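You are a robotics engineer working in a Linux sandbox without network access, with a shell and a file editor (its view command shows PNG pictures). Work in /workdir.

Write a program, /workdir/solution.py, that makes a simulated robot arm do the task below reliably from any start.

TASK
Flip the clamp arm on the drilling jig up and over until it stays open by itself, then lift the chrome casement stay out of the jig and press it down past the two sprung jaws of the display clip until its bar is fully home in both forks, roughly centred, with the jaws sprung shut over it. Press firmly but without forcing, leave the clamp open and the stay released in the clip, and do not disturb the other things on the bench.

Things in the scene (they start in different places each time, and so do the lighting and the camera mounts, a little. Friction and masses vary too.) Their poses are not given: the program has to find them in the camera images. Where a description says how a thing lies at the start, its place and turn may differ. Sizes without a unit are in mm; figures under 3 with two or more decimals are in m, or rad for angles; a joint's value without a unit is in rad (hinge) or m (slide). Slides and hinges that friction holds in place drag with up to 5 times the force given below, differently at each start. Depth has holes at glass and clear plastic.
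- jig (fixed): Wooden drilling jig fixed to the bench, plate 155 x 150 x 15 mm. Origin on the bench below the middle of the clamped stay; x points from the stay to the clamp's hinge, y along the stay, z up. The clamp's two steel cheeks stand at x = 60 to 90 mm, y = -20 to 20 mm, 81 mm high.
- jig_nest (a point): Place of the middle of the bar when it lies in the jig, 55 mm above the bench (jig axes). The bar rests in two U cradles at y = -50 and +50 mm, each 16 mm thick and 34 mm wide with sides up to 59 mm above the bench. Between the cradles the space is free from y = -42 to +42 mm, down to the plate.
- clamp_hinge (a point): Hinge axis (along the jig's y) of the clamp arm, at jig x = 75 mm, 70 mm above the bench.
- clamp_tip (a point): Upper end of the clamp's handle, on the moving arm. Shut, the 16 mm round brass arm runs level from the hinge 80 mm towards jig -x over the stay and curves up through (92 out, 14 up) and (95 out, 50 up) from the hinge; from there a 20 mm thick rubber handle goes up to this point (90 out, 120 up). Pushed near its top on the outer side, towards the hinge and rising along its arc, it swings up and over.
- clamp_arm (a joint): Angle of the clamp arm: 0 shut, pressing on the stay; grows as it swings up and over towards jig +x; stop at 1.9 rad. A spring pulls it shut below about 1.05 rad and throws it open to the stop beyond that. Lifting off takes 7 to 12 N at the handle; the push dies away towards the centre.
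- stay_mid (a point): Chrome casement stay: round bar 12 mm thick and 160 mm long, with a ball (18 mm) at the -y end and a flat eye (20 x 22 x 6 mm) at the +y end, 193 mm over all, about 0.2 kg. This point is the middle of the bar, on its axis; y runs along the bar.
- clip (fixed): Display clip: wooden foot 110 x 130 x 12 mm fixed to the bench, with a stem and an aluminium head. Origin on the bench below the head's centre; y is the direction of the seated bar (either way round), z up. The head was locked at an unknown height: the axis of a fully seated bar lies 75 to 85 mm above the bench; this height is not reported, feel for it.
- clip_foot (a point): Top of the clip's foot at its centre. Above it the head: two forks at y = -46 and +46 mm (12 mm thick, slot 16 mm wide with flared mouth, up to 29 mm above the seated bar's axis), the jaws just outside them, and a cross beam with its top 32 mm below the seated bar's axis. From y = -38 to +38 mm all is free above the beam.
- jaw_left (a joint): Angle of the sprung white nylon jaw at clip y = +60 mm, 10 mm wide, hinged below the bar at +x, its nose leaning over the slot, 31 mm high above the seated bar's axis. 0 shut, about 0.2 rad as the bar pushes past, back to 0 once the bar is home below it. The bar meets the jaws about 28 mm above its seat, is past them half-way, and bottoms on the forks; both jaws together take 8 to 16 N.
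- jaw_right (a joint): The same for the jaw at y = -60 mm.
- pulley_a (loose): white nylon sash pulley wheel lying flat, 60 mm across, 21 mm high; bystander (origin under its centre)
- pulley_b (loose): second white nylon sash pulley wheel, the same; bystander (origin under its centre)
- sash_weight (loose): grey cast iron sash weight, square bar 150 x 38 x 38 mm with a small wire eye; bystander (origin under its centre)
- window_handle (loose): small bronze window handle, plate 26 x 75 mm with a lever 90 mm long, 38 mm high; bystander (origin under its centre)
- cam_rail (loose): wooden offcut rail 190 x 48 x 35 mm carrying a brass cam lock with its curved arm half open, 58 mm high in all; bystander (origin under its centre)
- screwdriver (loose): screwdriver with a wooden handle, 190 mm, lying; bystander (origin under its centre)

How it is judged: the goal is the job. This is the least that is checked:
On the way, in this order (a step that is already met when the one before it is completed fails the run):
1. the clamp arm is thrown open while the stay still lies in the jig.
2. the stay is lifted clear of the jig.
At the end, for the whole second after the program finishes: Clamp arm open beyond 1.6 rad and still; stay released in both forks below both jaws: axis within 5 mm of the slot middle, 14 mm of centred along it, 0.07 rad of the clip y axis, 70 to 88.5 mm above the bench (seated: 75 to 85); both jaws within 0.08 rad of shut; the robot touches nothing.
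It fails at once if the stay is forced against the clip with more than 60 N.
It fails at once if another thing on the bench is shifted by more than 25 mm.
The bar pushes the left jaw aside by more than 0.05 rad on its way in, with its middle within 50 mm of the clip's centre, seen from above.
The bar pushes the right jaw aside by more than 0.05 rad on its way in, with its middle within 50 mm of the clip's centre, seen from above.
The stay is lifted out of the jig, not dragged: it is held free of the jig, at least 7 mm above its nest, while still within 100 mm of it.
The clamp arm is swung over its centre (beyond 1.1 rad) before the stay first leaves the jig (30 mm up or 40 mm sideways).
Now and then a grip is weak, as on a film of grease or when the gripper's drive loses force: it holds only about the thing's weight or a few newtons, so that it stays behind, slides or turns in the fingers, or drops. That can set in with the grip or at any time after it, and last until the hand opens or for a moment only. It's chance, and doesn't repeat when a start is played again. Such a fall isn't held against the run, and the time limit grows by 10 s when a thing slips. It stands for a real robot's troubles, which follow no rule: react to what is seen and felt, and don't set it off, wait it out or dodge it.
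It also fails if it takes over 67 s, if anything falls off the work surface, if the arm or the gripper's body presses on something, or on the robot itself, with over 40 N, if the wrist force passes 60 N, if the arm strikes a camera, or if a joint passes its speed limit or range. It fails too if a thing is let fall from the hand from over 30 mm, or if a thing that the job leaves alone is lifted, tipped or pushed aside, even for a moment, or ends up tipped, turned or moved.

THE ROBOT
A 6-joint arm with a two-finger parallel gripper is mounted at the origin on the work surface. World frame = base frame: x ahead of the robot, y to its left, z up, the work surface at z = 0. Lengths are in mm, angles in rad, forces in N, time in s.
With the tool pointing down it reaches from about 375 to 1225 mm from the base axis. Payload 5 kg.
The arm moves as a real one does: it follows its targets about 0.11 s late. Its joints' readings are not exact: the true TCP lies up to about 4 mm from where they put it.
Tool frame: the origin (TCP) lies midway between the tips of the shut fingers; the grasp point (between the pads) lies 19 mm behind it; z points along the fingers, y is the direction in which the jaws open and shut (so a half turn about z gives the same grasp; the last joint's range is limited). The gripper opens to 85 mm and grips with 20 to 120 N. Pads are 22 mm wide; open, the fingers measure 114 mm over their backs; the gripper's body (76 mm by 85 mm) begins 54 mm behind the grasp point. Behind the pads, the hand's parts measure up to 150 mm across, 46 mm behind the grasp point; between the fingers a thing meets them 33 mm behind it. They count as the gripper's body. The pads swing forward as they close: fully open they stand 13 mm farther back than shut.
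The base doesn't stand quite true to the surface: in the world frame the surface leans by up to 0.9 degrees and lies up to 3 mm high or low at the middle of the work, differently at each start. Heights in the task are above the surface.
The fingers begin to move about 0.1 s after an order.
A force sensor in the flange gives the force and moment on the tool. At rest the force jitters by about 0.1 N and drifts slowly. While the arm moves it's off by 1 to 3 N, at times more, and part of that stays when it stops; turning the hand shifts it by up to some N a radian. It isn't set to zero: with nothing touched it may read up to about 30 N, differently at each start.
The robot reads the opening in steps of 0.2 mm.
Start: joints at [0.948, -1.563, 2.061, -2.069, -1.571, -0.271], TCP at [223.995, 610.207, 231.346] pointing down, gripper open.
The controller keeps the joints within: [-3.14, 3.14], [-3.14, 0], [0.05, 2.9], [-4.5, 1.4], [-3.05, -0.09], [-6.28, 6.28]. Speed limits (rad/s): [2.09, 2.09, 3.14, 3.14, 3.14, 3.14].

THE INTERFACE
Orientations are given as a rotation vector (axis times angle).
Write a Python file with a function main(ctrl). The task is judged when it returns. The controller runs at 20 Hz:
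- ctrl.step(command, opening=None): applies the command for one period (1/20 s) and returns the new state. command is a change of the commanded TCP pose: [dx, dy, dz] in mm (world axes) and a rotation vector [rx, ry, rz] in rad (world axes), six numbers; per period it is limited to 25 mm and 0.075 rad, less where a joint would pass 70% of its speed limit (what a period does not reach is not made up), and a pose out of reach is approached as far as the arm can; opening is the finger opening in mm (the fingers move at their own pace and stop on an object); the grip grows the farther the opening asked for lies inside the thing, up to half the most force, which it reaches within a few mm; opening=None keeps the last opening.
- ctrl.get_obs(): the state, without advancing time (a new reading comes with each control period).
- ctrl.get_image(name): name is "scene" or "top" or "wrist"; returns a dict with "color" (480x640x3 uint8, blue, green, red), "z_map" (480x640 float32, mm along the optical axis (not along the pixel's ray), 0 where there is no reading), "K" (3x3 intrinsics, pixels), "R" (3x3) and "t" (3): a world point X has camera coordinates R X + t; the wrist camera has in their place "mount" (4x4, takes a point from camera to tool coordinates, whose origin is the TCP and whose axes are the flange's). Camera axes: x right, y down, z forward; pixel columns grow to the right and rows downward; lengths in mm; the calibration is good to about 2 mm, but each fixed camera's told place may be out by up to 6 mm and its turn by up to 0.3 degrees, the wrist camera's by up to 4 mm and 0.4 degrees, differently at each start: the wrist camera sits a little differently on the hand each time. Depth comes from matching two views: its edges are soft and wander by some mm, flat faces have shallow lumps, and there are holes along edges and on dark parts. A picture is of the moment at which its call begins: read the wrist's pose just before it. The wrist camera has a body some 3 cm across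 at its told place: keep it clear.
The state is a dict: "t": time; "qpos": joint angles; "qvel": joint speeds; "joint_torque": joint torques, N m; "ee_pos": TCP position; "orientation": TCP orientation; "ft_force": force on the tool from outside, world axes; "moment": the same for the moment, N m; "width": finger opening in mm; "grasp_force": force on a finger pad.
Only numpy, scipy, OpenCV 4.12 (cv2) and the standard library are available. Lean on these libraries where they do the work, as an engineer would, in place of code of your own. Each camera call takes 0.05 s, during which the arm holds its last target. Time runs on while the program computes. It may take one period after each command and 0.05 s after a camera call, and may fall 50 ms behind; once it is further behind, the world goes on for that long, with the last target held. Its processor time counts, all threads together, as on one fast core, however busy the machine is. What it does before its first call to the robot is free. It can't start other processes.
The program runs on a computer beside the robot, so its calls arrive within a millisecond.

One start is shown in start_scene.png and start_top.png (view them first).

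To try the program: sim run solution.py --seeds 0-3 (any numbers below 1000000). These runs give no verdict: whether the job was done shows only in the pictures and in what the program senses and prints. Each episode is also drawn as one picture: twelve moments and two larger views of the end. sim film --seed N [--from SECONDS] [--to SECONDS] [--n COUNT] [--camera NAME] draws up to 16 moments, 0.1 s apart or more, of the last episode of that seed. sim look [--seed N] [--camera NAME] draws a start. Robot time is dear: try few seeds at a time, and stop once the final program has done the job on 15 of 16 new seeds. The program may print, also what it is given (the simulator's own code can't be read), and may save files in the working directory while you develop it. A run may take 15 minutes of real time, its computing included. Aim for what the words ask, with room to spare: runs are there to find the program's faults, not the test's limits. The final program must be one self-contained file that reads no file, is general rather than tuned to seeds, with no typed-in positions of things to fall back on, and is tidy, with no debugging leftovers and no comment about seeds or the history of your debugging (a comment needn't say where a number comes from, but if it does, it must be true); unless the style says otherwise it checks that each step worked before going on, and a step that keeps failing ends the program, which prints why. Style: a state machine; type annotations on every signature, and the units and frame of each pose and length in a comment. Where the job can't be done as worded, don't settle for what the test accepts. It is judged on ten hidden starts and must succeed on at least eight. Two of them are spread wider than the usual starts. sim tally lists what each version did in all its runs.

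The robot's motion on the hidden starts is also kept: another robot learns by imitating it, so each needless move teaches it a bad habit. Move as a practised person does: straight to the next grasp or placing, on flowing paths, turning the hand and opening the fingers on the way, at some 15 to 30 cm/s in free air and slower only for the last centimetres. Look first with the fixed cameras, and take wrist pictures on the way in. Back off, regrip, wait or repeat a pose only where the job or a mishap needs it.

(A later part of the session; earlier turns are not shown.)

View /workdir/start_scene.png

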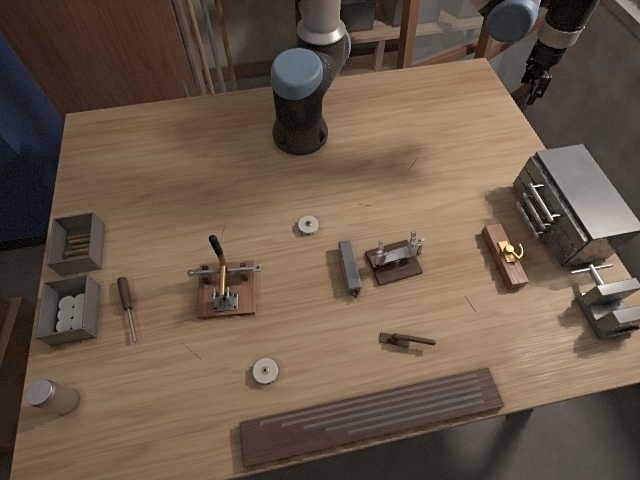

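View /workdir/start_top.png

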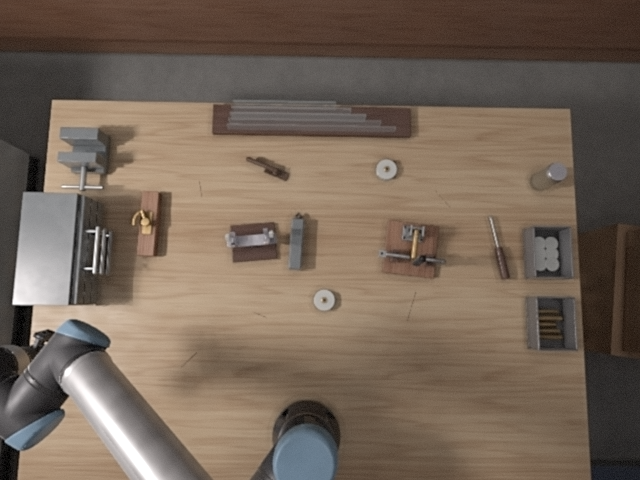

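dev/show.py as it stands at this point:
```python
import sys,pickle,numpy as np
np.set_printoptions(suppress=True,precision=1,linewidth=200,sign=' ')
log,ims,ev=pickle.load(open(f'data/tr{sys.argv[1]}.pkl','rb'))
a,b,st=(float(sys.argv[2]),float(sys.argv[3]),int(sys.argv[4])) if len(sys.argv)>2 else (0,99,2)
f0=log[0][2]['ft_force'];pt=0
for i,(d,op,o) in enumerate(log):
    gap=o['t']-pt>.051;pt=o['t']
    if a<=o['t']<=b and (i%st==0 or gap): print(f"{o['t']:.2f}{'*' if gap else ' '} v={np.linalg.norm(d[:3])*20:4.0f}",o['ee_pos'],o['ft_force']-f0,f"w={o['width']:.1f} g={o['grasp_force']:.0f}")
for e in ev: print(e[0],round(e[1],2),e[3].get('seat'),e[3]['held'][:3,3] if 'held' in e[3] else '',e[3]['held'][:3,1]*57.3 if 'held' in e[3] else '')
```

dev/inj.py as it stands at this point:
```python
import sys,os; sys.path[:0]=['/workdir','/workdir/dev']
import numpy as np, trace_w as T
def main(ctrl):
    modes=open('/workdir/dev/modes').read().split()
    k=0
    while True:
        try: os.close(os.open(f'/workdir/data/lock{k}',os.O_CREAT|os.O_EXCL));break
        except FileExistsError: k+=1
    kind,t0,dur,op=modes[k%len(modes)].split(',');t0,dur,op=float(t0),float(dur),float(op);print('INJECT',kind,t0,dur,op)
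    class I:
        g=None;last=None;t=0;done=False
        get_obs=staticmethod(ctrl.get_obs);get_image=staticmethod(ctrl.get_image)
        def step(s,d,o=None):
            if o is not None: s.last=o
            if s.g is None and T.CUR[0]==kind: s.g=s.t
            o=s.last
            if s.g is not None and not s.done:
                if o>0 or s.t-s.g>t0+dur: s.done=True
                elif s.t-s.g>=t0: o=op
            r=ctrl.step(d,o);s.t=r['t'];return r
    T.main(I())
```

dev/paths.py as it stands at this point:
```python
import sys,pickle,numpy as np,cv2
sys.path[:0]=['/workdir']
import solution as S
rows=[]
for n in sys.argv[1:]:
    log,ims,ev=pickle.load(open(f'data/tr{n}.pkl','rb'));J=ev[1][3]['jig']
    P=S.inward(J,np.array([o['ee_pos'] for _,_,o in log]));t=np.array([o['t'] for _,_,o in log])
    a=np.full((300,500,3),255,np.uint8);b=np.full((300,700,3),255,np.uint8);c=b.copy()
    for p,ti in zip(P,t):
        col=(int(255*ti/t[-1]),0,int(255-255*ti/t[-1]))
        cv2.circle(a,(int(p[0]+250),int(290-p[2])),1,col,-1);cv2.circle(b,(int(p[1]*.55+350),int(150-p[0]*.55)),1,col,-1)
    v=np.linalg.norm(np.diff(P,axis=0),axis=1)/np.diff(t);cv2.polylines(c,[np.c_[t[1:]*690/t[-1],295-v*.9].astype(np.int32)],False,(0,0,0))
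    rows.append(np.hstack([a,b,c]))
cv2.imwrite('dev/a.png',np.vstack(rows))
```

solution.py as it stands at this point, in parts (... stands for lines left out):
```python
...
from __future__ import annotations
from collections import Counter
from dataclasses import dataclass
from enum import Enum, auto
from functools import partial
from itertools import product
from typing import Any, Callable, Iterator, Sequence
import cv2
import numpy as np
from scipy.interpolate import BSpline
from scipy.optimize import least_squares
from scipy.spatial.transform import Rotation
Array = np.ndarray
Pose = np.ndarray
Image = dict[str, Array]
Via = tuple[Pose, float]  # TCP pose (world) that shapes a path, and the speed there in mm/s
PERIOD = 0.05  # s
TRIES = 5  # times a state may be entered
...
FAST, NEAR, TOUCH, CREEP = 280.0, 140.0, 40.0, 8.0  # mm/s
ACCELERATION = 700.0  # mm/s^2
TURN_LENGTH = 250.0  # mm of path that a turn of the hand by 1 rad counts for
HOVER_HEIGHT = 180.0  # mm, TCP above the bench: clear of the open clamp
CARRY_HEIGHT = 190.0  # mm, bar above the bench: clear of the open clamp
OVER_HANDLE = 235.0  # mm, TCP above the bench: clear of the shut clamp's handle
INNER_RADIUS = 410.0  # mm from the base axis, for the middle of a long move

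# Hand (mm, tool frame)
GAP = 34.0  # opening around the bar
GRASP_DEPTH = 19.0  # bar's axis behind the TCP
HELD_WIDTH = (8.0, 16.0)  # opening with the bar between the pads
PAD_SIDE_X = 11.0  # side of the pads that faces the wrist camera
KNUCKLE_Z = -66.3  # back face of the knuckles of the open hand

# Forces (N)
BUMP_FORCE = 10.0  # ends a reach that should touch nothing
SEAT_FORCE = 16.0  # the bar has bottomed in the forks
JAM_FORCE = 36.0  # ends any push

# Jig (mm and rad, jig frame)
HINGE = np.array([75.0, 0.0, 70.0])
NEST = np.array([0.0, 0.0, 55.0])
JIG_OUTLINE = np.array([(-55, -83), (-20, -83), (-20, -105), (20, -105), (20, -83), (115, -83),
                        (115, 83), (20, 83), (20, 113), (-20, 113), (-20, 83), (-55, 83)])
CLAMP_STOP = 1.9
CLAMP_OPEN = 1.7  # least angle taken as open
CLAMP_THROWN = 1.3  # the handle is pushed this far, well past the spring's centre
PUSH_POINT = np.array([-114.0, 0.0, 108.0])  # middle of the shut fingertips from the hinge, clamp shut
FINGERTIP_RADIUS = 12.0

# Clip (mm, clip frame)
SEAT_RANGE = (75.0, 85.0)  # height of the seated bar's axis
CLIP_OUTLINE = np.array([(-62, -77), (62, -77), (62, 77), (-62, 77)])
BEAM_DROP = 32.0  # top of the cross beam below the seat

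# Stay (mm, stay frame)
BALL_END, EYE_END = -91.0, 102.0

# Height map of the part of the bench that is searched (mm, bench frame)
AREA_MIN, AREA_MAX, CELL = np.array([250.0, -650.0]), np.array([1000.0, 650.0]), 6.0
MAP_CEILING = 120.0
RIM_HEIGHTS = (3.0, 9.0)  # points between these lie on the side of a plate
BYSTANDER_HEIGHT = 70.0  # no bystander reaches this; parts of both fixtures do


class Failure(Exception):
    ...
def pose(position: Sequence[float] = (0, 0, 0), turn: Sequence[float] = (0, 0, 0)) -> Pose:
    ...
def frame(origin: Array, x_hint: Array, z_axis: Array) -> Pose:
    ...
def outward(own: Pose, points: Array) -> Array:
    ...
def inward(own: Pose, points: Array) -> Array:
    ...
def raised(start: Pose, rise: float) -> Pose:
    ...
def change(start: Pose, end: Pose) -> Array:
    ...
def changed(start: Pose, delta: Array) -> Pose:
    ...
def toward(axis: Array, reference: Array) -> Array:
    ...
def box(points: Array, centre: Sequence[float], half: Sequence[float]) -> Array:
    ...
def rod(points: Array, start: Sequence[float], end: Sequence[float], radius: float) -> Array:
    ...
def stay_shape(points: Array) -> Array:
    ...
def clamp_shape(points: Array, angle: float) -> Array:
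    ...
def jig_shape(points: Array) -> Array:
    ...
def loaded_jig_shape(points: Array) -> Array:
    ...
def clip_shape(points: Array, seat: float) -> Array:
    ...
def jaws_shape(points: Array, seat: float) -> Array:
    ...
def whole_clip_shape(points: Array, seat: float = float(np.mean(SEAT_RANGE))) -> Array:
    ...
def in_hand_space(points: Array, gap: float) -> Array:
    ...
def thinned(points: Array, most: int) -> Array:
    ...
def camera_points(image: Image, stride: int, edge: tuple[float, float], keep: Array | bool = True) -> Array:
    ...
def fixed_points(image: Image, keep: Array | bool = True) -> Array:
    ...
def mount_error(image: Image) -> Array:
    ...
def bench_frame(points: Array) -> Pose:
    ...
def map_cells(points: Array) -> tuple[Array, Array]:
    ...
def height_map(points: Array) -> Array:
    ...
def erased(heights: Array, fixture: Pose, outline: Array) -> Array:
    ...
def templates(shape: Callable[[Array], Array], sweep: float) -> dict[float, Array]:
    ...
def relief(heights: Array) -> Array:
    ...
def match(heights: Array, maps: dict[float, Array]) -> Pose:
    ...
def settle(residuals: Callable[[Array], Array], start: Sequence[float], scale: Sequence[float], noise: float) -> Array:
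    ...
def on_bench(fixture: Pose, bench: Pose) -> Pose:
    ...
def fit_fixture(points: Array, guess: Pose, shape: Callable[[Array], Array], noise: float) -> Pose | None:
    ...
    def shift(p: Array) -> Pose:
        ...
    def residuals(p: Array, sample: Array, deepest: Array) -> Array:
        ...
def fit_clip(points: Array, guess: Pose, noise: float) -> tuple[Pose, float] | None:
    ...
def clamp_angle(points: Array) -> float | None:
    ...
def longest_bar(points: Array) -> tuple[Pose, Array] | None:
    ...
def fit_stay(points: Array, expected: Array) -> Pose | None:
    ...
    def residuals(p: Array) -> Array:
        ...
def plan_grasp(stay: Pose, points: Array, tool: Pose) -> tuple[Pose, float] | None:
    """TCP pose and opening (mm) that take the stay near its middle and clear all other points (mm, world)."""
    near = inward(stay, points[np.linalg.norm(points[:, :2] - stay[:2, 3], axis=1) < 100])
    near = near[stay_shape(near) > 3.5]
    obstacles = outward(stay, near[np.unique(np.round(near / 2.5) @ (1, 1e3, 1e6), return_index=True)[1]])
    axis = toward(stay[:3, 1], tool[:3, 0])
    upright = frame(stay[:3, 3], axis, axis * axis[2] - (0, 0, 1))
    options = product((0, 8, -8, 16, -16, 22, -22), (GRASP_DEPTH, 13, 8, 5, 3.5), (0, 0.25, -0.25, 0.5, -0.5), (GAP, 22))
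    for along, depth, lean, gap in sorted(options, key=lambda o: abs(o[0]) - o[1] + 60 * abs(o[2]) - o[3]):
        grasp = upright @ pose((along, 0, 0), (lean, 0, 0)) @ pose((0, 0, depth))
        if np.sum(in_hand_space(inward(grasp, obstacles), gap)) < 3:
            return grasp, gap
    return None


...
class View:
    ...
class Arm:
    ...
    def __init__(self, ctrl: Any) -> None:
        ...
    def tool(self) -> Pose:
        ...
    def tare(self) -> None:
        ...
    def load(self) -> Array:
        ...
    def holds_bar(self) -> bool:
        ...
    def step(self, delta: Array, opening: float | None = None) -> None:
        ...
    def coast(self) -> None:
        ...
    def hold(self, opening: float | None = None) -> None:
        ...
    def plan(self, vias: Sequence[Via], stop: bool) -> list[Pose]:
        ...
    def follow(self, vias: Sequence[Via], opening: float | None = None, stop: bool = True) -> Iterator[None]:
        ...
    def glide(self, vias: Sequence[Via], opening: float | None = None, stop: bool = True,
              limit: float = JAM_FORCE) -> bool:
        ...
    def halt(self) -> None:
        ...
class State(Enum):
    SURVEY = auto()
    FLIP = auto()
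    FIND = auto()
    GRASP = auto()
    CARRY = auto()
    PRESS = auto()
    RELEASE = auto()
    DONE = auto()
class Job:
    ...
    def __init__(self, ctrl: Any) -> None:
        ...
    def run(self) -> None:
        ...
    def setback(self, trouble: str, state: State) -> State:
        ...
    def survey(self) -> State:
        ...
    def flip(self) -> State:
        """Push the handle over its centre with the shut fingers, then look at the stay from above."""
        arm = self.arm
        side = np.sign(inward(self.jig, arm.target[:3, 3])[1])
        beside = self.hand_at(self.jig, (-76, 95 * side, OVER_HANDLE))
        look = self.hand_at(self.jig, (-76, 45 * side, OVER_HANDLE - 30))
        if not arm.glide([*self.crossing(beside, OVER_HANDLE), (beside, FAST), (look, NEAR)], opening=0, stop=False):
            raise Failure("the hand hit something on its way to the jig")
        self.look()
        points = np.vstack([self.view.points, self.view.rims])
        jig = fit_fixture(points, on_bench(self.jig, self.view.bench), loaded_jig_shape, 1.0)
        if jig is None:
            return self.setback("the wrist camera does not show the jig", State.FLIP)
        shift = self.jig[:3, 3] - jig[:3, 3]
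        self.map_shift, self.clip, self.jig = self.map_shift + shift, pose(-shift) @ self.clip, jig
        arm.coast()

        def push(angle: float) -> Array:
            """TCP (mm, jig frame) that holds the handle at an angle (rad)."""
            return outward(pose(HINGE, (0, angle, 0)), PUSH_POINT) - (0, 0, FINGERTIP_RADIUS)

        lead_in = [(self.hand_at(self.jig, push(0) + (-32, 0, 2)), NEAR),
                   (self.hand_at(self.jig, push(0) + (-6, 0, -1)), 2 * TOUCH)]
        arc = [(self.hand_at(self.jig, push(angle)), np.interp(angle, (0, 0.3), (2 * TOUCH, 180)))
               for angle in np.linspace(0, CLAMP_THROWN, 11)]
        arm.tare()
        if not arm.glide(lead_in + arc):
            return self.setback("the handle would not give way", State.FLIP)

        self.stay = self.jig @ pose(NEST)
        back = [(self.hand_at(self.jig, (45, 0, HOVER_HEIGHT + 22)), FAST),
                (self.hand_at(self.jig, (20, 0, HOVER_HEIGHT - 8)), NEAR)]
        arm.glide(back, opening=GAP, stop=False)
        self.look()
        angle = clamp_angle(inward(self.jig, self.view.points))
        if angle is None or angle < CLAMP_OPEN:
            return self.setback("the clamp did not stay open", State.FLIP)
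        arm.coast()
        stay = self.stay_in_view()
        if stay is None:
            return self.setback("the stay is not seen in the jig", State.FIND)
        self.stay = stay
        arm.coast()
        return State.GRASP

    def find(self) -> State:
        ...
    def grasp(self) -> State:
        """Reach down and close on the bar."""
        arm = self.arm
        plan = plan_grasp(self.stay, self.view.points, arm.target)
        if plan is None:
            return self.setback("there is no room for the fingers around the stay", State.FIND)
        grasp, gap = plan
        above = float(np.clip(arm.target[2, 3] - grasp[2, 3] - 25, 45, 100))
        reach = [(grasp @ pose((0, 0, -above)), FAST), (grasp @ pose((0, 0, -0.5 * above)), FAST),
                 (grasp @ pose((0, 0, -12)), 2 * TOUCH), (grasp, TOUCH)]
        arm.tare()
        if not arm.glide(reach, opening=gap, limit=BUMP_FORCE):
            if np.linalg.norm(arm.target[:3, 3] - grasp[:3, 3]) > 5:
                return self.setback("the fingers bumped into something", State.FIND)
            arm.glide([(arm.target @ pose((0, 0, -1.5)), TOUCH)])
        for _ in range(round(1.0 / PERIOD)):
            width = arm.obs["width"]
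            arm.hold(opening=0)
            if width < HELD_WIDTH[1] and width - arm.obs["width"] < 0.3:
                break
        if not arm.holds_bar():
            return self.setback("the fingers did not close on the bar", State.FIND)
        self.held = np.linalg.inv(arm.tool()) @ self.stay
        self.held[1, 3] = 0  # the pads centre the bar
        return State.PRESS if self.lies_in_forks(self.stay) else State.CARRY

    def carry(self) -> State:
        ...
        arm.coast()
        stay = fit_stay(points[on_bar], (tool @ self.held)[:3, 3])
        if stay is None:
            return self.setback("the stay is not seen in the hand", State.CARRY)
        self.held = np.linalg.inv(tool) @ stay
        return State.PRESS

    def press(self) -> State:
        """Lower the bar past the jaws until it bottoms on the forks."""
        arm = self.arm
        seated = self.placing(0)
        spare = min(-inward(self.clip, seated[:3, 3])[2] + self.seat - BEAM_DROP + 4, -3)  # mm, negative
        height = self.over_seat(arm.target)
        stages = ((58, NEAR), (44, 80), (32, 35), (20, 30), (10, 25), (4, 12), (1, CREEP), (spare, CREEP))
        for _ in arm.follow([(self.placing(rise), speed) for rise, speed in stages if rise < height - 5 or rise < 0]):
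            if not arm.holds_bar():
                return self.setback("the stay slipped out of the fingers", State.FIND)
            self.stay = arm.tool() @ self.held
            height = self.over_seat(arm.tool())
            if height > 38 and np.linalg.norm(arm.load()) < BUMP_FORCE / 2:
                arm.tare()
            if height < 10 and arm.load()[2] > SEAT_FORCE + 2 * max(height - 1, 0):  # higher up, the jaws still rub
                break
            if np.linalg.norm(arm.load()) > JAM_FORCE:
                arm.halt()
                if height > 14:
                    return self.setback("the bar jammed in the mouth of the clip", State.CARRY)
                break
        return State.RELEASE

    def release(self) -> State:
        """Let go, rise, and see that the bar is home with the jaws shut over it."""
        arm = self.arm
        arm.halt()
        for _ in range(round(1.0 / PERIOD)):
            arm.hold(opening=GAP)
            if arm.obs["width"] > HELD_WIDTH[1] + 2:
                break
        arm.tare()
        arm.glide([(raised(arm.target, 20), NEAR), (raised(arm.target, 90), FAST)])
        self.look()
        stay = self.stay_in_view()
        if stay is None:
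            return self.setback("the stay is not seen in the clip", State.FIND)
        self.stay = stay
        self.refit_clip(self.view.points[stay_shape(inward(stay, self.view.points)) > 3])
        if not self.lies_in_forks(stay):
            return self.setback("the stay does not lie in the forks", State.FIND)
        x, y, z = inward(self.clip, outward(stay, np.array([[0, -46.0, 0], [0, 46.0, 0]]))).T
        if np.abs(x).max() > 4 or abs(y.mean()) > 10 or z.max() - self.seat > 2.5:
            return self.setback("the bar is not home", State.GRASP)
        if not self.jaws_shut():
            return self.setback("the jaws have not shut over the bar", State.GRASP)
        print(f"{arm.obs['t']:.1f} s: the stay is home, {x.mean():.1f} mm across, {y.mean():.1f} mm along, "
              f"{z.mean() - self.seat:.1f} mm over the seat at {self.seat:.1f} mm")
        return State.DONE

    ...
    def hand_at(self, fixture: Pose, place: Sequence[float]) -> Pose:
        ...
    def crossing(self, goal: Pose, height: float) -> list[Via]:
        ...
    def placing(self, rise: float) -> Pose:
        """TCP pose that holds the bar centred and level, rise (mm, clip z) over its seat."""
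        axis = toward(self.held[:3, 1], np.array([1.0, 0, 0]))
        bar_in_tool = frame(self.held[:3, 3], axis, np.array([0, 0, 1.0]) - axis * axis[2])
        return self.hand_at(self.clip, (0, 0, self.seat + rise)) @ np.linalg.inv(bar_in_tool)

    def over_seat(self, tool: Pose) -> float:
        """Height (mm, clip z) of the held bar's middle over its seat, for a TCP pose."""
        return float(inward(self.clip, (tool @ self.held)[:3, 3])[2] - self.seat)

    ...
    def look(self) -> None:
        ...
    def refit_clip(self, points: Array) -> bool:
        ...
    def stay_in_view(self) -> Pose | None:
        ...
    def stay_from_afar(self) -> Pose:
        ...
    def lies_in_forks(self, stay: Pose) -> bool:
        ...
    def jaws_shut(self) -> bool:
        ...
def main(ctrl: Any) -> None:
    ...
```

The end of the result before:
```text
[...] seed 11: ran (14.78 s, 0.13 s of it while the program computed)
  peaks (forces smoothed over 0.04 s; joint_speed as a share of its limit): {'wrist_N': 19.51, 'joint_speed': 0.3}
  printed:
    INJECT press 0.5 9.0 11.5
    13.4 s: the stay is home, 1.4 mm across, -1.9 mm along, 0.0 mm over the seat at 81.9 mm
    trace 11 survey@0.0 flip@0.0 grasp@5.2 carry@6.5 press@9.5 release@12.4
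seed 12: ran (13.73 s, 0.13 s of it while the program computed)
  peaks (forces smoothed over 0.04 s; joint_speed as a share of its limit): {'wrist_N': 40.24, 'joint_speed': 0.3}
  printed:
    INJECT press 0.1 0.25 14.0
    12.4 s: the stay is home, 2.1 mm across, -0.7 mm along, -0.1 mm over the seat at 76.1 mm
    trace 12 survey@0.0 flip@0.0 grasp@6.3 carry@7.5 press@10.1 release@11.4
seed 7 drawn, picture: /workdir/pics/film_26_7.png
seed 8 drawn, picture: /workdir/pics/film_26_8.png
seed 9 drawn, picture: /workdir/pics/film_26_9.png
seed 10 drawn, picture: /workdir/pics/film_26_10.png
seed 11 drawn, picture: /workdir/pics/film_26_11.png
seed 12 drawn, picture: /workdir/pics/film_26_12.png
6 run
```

```bash
cd /workdir; python3 dev/show.py 12 10.0 11.8 1;python3 dev/show.py 11 10.0 12.6 2; cat > dev/wr.py <<'E'
import sys,pickle,numpy as np,cv2
rows=[]
for n in sys.argv[1:]:
    log,ims,ev=pickle.load(open(f'data/tr{n}.pkl','rb'));r=[]
    for k,o,im in ims[5:10]:
        a=cv2.resize(im['color'],(384,288),interpolation=cv2.INTER_AREA);cv2.putText(a,f"tr{n} {o['t']:.1f}",(5,20),0,.6,(0,255,255),2);r.append(a)
    rows.append(np.hstack(r+[np.zeros((288,384,3),np.uint8)]*(5-len(r))))
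cv2.imwrite('dev/a.png',np.vstack(rows))
E
python3 dev/wr.py 7 8 9 10 12
```

View /workdir/dev/a.png

```text
10.08* v= 111 [ 534.7  286.2  139.9] [-0.6 -0.8 -2.8] w=10.0 g=58
10.13  v= 127 [ 534.6  288.4  136.8] [ 0.3 -1.1 -1.8] w=10.0 g=58
10.18  v= 128 [ 534.7  290.9  132.7] [-0.4 -0.9 -1.1] w=10.0 g=58
10.23  v= 124 [ 535.1  293.2  127.6] [-0.2 -0.8 -3. ] w=10.0 g=58
10.28  v= 120 [ 536.2  294.8  122. ] [-0.2 -0.1 -3.3] w=10.0 g=58
10.33  v=  99 [ 537.2  295.6  116.2] [ 1.1 -0.5 -2.7] w=10.0 g=58
10.38  v=  80 [ 537.9  295.9  110.7] [ 0.3 -0.8  0.8] w=13.8 g=0
10.43  v=  66 [ 538.2  296.   105.8] [ 0.1 -0.4 -0.2] w=14.0 g=0
10.48  v=  55 [ 538.2  296.1  101.8] [-6.2  1.6  1. ] w=14.0 g=3
10.53  v=  47 [ 537.9  296.1   98. ] [-7.   1.9  1.2] w=14.0 g=3
10.58  v=  41 [ 537.7  296.1   95. ] [-6.8  1.5  0.7] w=14.0 g=4
10.63  v=  37 [ 537.7  296.1   92.6] [-11.4   2.4   6.3] w=9.1 g=62
10.68  v=  35 [ 537.7  296.1   90.5] [-12.6   2.6  10.5] w=9.1 g=60
10.73  v=  33 [ 537.7  296.1   88.6] [-11.    2.9   0.4] w=9.1 g=59
10.78  v=  32 [ 537.8  296.1   86.8] [-9.  -0.6 10.2] w=9.1 g=60
10.83  v=  32 [ 537.9  296.    85.2] [-5.   0.4  1.6] w=9.1 g=60
10.88  v=  31 [ 538.   296.    83.6] [-5.9  0.4 -1.8] w=9.1 g=59
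10.93  v=  30 [ 537.9  296.    81.9] [-6.2  0.8 -3.1] w=9.1 g=59
10.98  v=  29 [ 537.7  295.9   80.1] [-4.8  0.5 -4.2] w=9.1 g=59
11.03  v=  29 [ 537.7  295.8   78.5] [-3.5  0.3 -5.8] w=9.1 g=59
11.08  v=  28 [ 537.8  295.7   77.1] [-2.2  0.2 -5.7] w=9.1 g=59
11.13  v=  27 [ 537.9  295.7   75.7] [-2.2 -0.2 -5.1] w=9.1 g=59
11.18  v=  27 [ 537.9  295.7   74.3] [-1.8 -1.2 -5.4] w=9.1 g=59
11.23  v=  26 [ 538.1  295.7   73.1] [-0.3 -1.6  0.4] w=9.1 g=59
11.28  v=  25 [ 538.5  295.7   72.1] [-5.5 -2.4 20.2] w=9.1 g=61
11.33  v=  23 [ 539.6  295.9   71.8] [-7.5 -3.1 36.4] w=9.1 g=63
11.38  v=  70 [ 540.5  296.1   71.6] [-8.5 -3.5 44.5] w=9.1 g=64
11.43  v=  20 [ 540.8  296.2   72. ] [-0.8 -0.8 18.1] w=9.1 g=61
11.48  v=   0 [ 540.9  296.2   72.2] [-0.6 -0.6 10.3] w=9.1 g=60
11.53  v=   0 [ 540.9  296.2   72.2] [-2.4 -0.9 11.6] w=9.1 g=60
11.58  v=   0 [ 540.8  296.2   72. ] [-0.6 -0.4  0.8] w=15.1 g=0
11.63  v=   0 [ 540.6  296.1   71.7] [-0.4 -0.4  0.5] w=22.4 g=0
11.68  v=  18 [ 540.5  296.1   71.7] [-0.3  0.   0.2] w=30.0 g=0
11.73  v=  53 [ 540.4  296.1   72. ] [-0.5 -0.2  0.1] w=33.7 g=0
11.78  v=  87 [ 540.4  296.    73.3] [-0.2 -0.1 -0.3] w=34.0 g=0
survey 0.0 74.8872969722286  
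flip 0.0 74.8872969722286  
grasp 6.28 74.8872969722286 [  0.    0.  -18.9] [57.3  0.  -0. ]
carry 7.53 76.10574060446416 [ -1.   -0.2 -18. ] [57.3  0.2 -0.2]
press 10.08 76.10574060446416 [ -1.   -0.2 -18. ] [57.3  0.2 -0.2]
release 11.38 76.07455169335356 [ -1.   -0.2 -18. ] [57.3  0.2 -0.2]
10.08  v=  36 [ 386.8 -260.1   93.7] [ 0.9 -0.4 -0.8] w=10.0 g=58
10.18  v=  33 [ 386.9 -260.1   89.9] [-4.8  0.2  3.5] w=11.5 g=10
10.28  v=  31 [ 386.7 -260.2   86.5] [-6.   1.1  5.1] w=11.5 g=10
10.38  v=  30 [ 386.7 -260.2   83.4] [-8.8  2.2  6.9] w=11.5 g=10
10.48  v=  28 [ 386.7 -260.3   80.4] [-10.1   2.3   9.2] w=11.5 g=10
10.58  v=  27 [ 386.7 -260.3   77.5] [-11.    1.9   9.5] w=11.5 g=11
10.68  v=  25 [ 386.7 -260.3   74.7] [-12.2   2.6  10.2] w=11.5 g=11
10.78  v=  22 [ 386.6 -260.3   72.1] [-13.4   2.2   9.1] w=11.5 g=11
10.88  v=  19 [ 386.6 -260.3   69.7] [-13.5   2.3   8.2] w=11.5 g=11
10.98  v=  15 [ 386.5 -260.    67.5] [-6.9  1.2 -1.5] w=11.5 g=10
11.08  v=  13 [ 386.9 -260.2   66.1] [-3.  -0.2  0.9] w=11.5 g=13
11.18  v=  11 [ 387.  -260.4   64.9] [-4.6 -0.   4.3] w=11.5 g=14
11.28  v=   9 [ 387.1 -260.6   64. ] [-4.4 -0.5  6.8] w=11.5 g=15
11.38  v=   9 [ 387.2 -260.8   63.1] [-5.7  0.4  9.5] w=11.5 g=17
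11.48  v=   9 [ 387.2 -260.9   62.3] [-7.5  0.9 12.3] w=11.5 g=17
11.58  v=   9 [ 387.1 -260.8   61.3] [-6.5 -0.2  4.6] w=11.5 g=17
11.68  v=   8 [ 387.1 -260.6   60.2] [-4.3  0.3  2.3] w=11.5 g=17
11.78  v=   8 [ 387.  -260.4   59.2] [-3.8  0.4 -0.4] w=11.5 g=16
11.88  v=   8 [ 386.9 -260.2   58.2] [-1.7 -0.4 -3.3] w=11.5 g=12
11.98  v=   8 [ 386.9 -260.1   57.3] [-1.6 -0.2 -4.7] w=11.5 g=11
12.08  v=   8 [ 387.  -260.3   56.6] [ 0.  -0.2 -2. ] w=11.5 g=10
12.18  v=   8 [ 387.1 -260.4   55.9] [-0.1 -0.5 -1.9] w=11.5 g=10
12.28  v=   8 [ 387.3 -260.6   55.3] [ 0.2 -0.5  1.2] w=11.5 g=10
12.38  v=   8 [ 387.5 -260.9   54.7] [-1.   2.2 13.7] w=11.5 g=11
12.48  v=  28 [ 387.9 -261.4   54.5] [-1.3  4.  21.1] w=11.5 g=11
12.58  v=   0 [ 388.  -261.5   54.8] [ 1.3 -0.3  5.2] w=11.5 g=10
survey 0.0 81.1316857978061  
flip 0.0 81.1316857978061  
grasp 5.23 81.1316857978061 [ -0.    0.  -18.9] [57.3 -0.   0. ]
carry 6.48 81.9083118332822 [  0.2   0.3 -19.3] [57.3 -0.3 -0. ]
press 9.48 81.9083118332822 [  0.2   0.3 -19.3] [57.3 -0.3 -0. ]
release 12.43 81.87804584043168 [  0.2   0.3 -19.3] [57.3 -0.3 -0. ]
```

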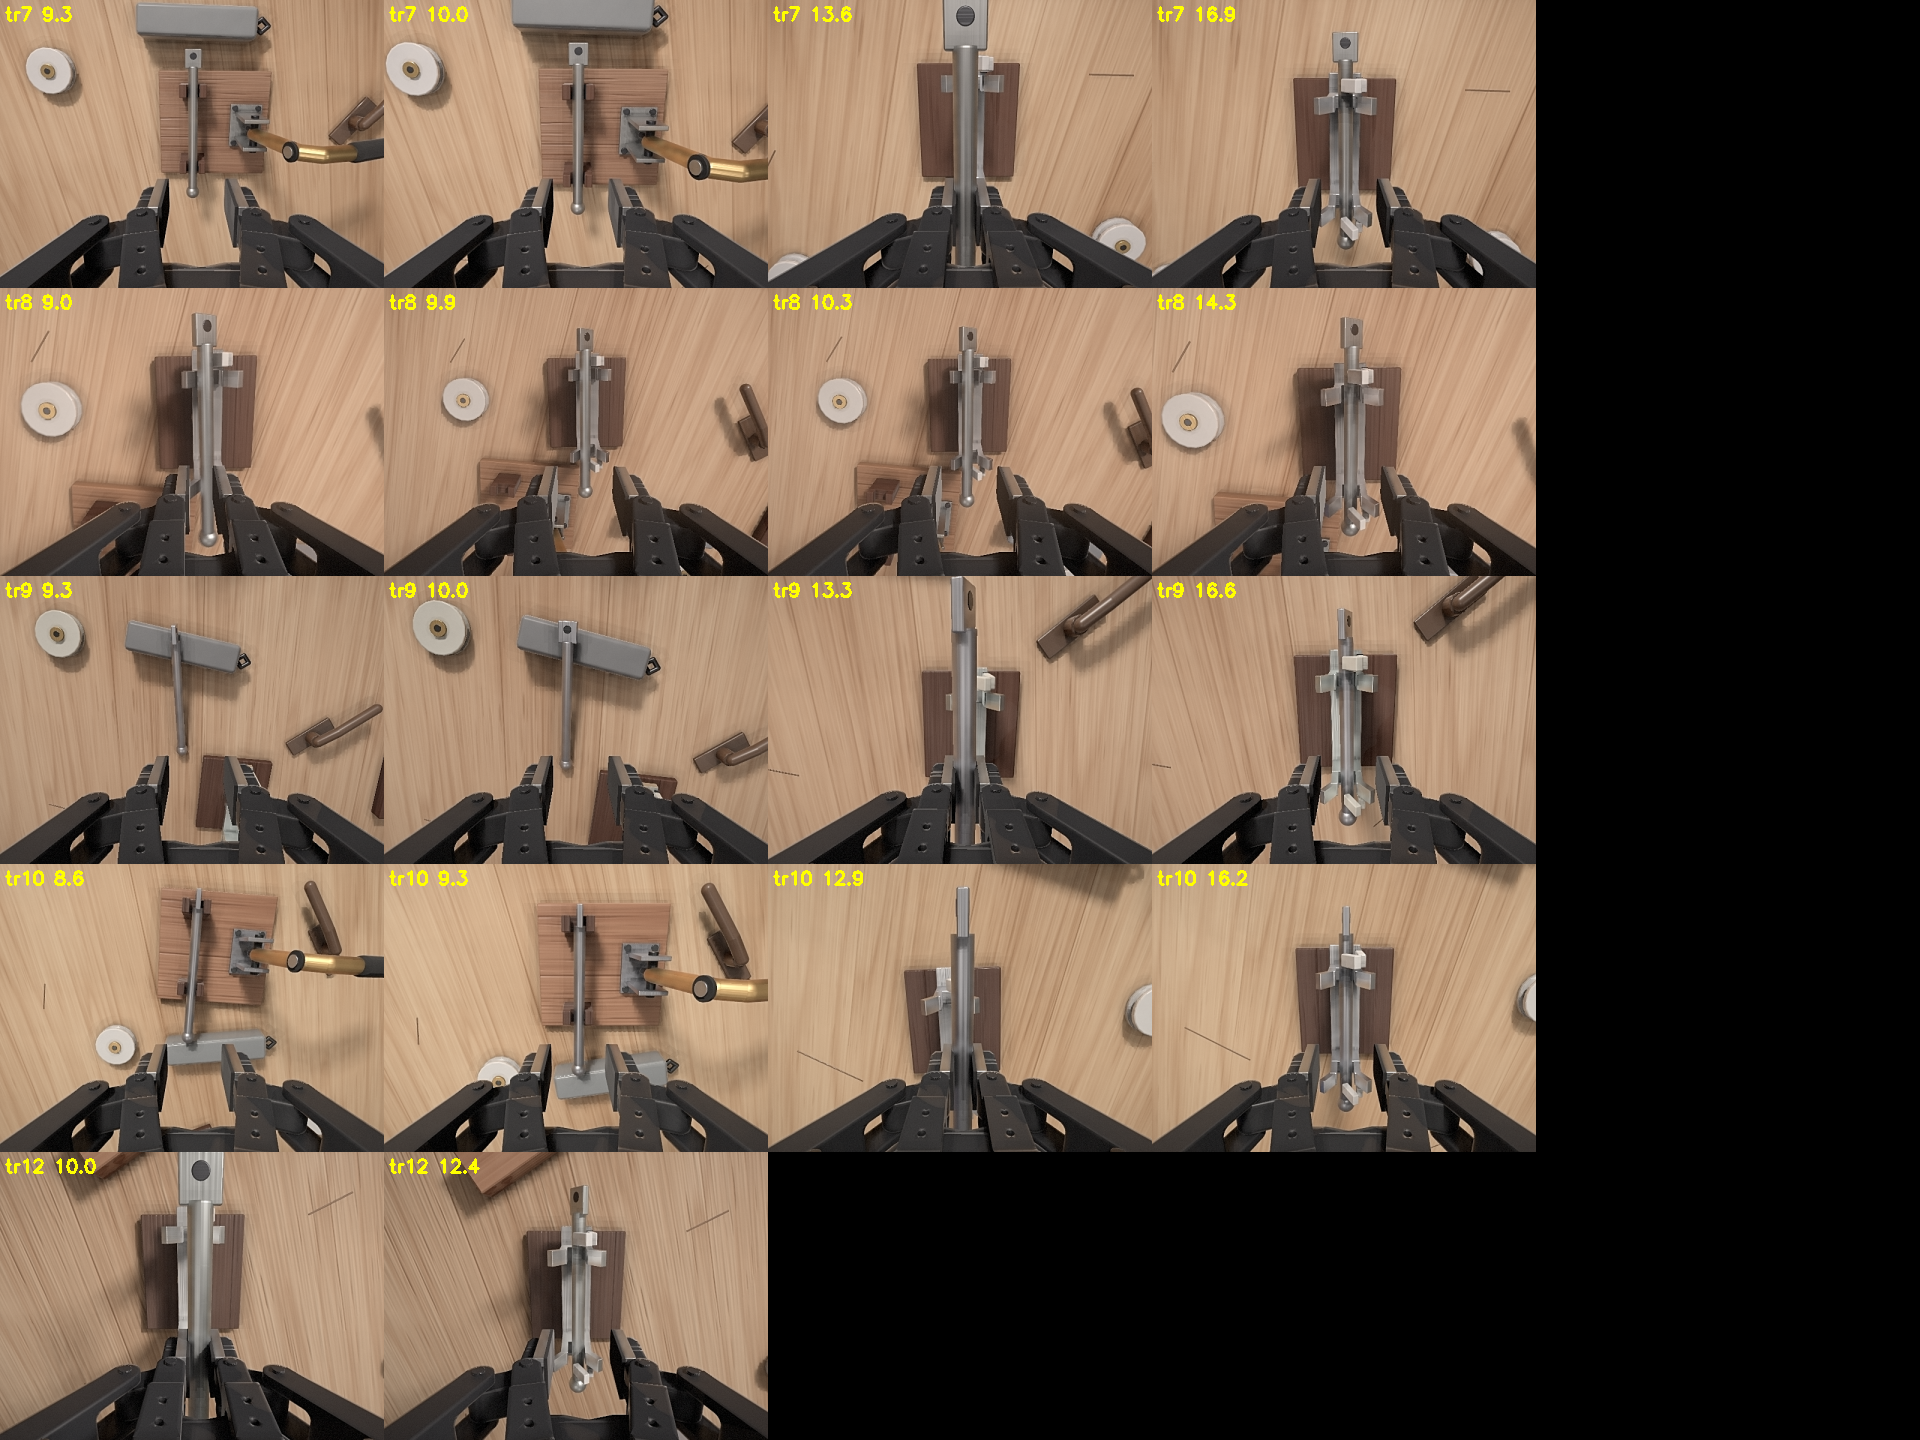

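```bash
cd /workdir; python3 - <<'E'
s=open('solution.py').read()
def rep(a,b):
    global s
    assert s.count(a)==1,a
    s=s.replace(a,b)
i=s.index('    def press(');k=s.index('    def release(')
s=s[:i]+'''    def press(self) -> State:
        """Lower the bar past the jaws until it bottoms on the forks."""
        arm = self.arm
        # The path runs on below the seat, as far as the fingertips stay clear of the beam (mm).
        over_beam = inward(self.clip, self.placing(0)[:3, 3])[2] - (self.seat - BEAM_DROP)
        overrun = float(np.clip(over_beam - 4, 3, 10))
        height = self.over_seat(arm.target)
        path = [(self.placing(rise), speed) for rise, speed in (*PRESS_SPEEDS, (-overrun, CREEP))
                if rise < max(height - 5, 2)]
        for _ in arm.follow(path):
            if not arm.holds_bar():
                return self.setback("the stay slipped out of the fingers", State.FIND)
            self.stay, height = arm.tool() @ self.held, self.over_seat(arm.tool())
            if height > MOUTH_HEIGHT and np.linalg.norm(arm.load()) < BUMP_FORCE / 2:
                arm.tare()
            # Above the seat the jaws push back as well, so it takes more force to end the press there.
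            enough = np.interp(height, (1, 7), (SEAT_FORCE, PRESS_LIMIT))
            if arm.load()[2] > enough or np.linalg.norm(arm.load()) > JAM_FORCE:
                break
        arm.halt()
        if height > MOUTH_HEIGHT:
            return self.setback("the bar jammed above the clip's mouth", State.CARRY)
        return State.RELEASE

'''+s[k:]
rep('''        arm = self.arm
        arm.halt()
        for _ in range''','''        arm = self.arm
        for _ in range''')
rep('''JAM_FORCE = 36.0''','''PRESS_LIMIT = 27.0  # well over what the jaws take
JAM_FORCE = 36.0''')
rep('''BEAM_DROP = 32.0  # top of the cross beam below the seat
''','''BEAM_DROP = 32.0  # top of the cross beam below the seat
MOUTH_HEIGHT = 38.0  # a level bar this far over the seat touches nothing
GRASP_RANGE = 22.0  # the fingers fit between the forks this far from the centre
# Height of the bar over its seat (mm) and speed there (mm/s)
PRESS_SPEEDS = ((58, NEAR), (44, 80), (32, 30), (20, 24), (10, 22), (4, 14), (1, CREEP), (0, CREEP))
''')
rep('HELD_WIDTH = (8.0, 16.0)','HELD_WIDTH = (5.0, 16.0)')
rep('''        """TCP pose that holds the bar centred and level, rise (mm, clip z) over its seat."""
        axis = toward(self.held[:3, 1], np.array([1.0, 0, 0]))
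        bar_in_tool = frame(self.held[:3, 3], axis, np.array([0, 0, 1.0]) - axis * axis[2])
''','''        """TCP pose that holds the bar centred and level, rise (mm, clip z) over its seat.

        The hand makes up for a slid or turned bar as far as it still fits between the forks.
        """
        x, y, z = toward(self.held[:3, 1], np.array([1.0, 0, 0]))
        pitch = np.clip(np.arctan2(z, x), -MAX_PITCH, MAX_PITCH)
        slide = np.clip(self.held[0, 3], -GRASP_RANGE, GRASP_RANGE)
        bar_in_tool = pose((slide, *self.held[1:3, 3]), (0, -pitch, y))
''')
rep('''KNUCKLE_Z = -66.3  # back face of the knuckles of the open hand
''','''KNUCKLE_Z = -66.3  # back face of the knuckles of the open hand
MAX_PITCH = 0.35  # rad, most tilt of the hand over the clip
''')
rep('product((0, 8, -8, 16, -16, 22, -22), (GRASP_DEPTH, 13, 8, 5, 3.5), (0, 0.25, -0.25, 0.5, -0.5), (GAP, 22))','''product((0, 8, -8, 15, -15, 22, -22, 29, -29),  # mm along the bar
                      (GRASP_DEPTH, 13, 8, 5, 3.5),  # mm that the TCP goes past its axis
                      (0, 0.25, -0.25, 0.5, -0.5),  # rad of lean about it
                      (GAP, 22))  # mm of opening''')
open('solution.py','w').write(s)
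E
echo "carry,1.1,0.25,14 carry,1.3,0.25,14 carry,1.5,0.25,14 carry,0.9,0.25,14 press,0.7,9,12.0 carry,1.2,0.25,14 carry,1.4,0.25,14 carry,1.0,0.25,14" > dev/modes; rm -f data/lock*; sim run dev/inj.py --seeds 13-20 | grep -v drawn
```

```text
seed 13: ran (19.84 s, 0.14 s of it while the program computed)
  peaks (forces smoothed over 0.04 s; joint_speed as a share of its limit): {'wrist_N': 18.78, 'joint_speed': 0.32}
  printed:
    INJECT carry 1.1 0.25 14.0
    9.2 s: the stay slipped out of the fingers
    18.5 s: the stay is home, 1.0 mm across, -1.0 mm along, -0.1 mm over the seat at 76.0 mm
    trace 15 survey@0.0 flip@0.0 grasp@6.4 carry@7.7 find@9.2 grasp@11.2 carry@12.8 press@15.1 release@17.5
seed 14: ran (20.28 s, 0.13 s of it while the program computed)
  peaks (forces smoothed over 0.04 s; joint_speed as a share of its limit): {'wrist_N': 20.57, 'joint_speed': 0.3}
  printed:
    INJECT carry 1.3 0.25 14.0
    9.7 s: the stay slipped out of the fingers
    18.9 s: the stay is home, 0.3 mm across, -2.2 mm along, -0.1 mm over the seat at 81.6 mm
    trace 14 survey@0.0 flip@0.0 grasp@6.6 carry@7.9 find@9.7 grasp@12.0 carry@13.7 press@15.6 release@18.0
seed 15: ran (18.38 s, 0.13 s of it while the program computed)
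  peaks (forces smoothed over 0.04 s; joint_speed as a share of its limit): {'wrist_N': 24.41, 'joint_speed': 0.32}
  printed:
    INJECT carry 1.5 0.25 14.0
    8.1 s: the stay slipped out of the fingers
    17.0 s: the stay is home, 0.7 mm across, -5.4 mm along, -0.3 mm over the seat at 80.8 mm
    trace 13 survey@0.0 flip@0.0 grasp@4.8 carry@6.1 find@8.1 grasp@10.1 carry@11.7 press@13.5 release@16.1
seed 16: ran (19.22 s, 0.12 s of it while the program computed)
  peaks (forces smoothed over 0.04 s; joint_speed as a share of its limit): {'wrist_N': 18.27, 'joint_speed': 0.4}
  printed:
    INJECT carry 0.9 0.25 14.0
    8.8 s: the stay slipped out of the fingers
    17.9 s: the stay is home, 0.6 mm across, -1.0 mm along, -0.1 mm over the seat at 76.6 mm
    trace 16 survey@0.0 flip@0.0 grasp@6.2 carry@7.4 find@8.8 grasp@10.5 carry@12.2 press@14.6 release@16.9
seed 17: ran (17.94 s, 0.14 s of it while the program computed)
  peaks (forces smoothed over 0.04 s; joint_speed as a share of its limit): {'wrist_N': 23.25, 'joint_speed': 0.31}
  printed:
    INJECT press 0.7 9.0 12.0
    13.0 s: the bar is not home
    16.6 s: the stay is home, 0.7 mm across, -1.0 mm along, -0.0 mm over the seat at 76.0 mm
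    trace 18 survey@0.0 flip@0.0 grasp@5.3 carry@6.5 press@8.7 release@12.0 grasp@13.0 press@14.0 release@15.6
seed 18: stopped at 11.86 s: the force at the wrist passed 60 N (11.86 s, 0.14 s of it while the program computed)
  peaks (forces smoothed over 0.04 s; joint_speed as a share of its limit): {'wrist_N': 73.92, 'joint_speed': 0.31}
  printed:
    INJECT carry 1.2 0.25 14.0
    9.2 s: the stay slipped out of the fingers
    10.7 s: there is no room for the fingers around the stay
    trace 17 survey@0.0 flip@0.0 grasp@6.3 carry@7.6 find@9.2 grasp@10.7 find@10.7
seed 19: ran (19.73 s, 0.13 s of it while the program computed)
  peaks (forces smoothed over 0.04 s; joint_speed as a share of its limit): {'wrist_N': 23.96, 'joint_speed': 0.35}
  printed:
    INJECT carry 1.4 0.25 14.0
    9.9 s: the stay slipped out of the fingers
    18.4 s: the stay is home, 0.4 mm across, -1.6 mm along, -0.3 mm over the seat at 79.1 mm
    trace 20 survey@0.0 flip@0.0 grasp@6.8 carry@8.1 find@9.9 grasp@11.5 carry@13.0 press@14.9 release@17.4
seed 20: ran (19.37 s, 0.12 s of it while the program computed)
  peaks (forces smoothed over 0.04 s; joint_speed as a share of its limit): {'wrist_N': 19.69, 'joint_speed': 0.38}
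  printed:
    INJECT carry 1.0 0.25 14.0
    9.5 s: the stay slipped out of the fingers
    18.0 s: the stay is home, 0.0 mm across, 0.1 mm along, 0.0 mm over the seat at 78.0 mm
    trace 19 survey@0.0 flip@0.0 grasp@6.7 carry@8.0 find@9.5 grasp@11.0 carry@12.6 press@14.7 release@17.1
8 run
```

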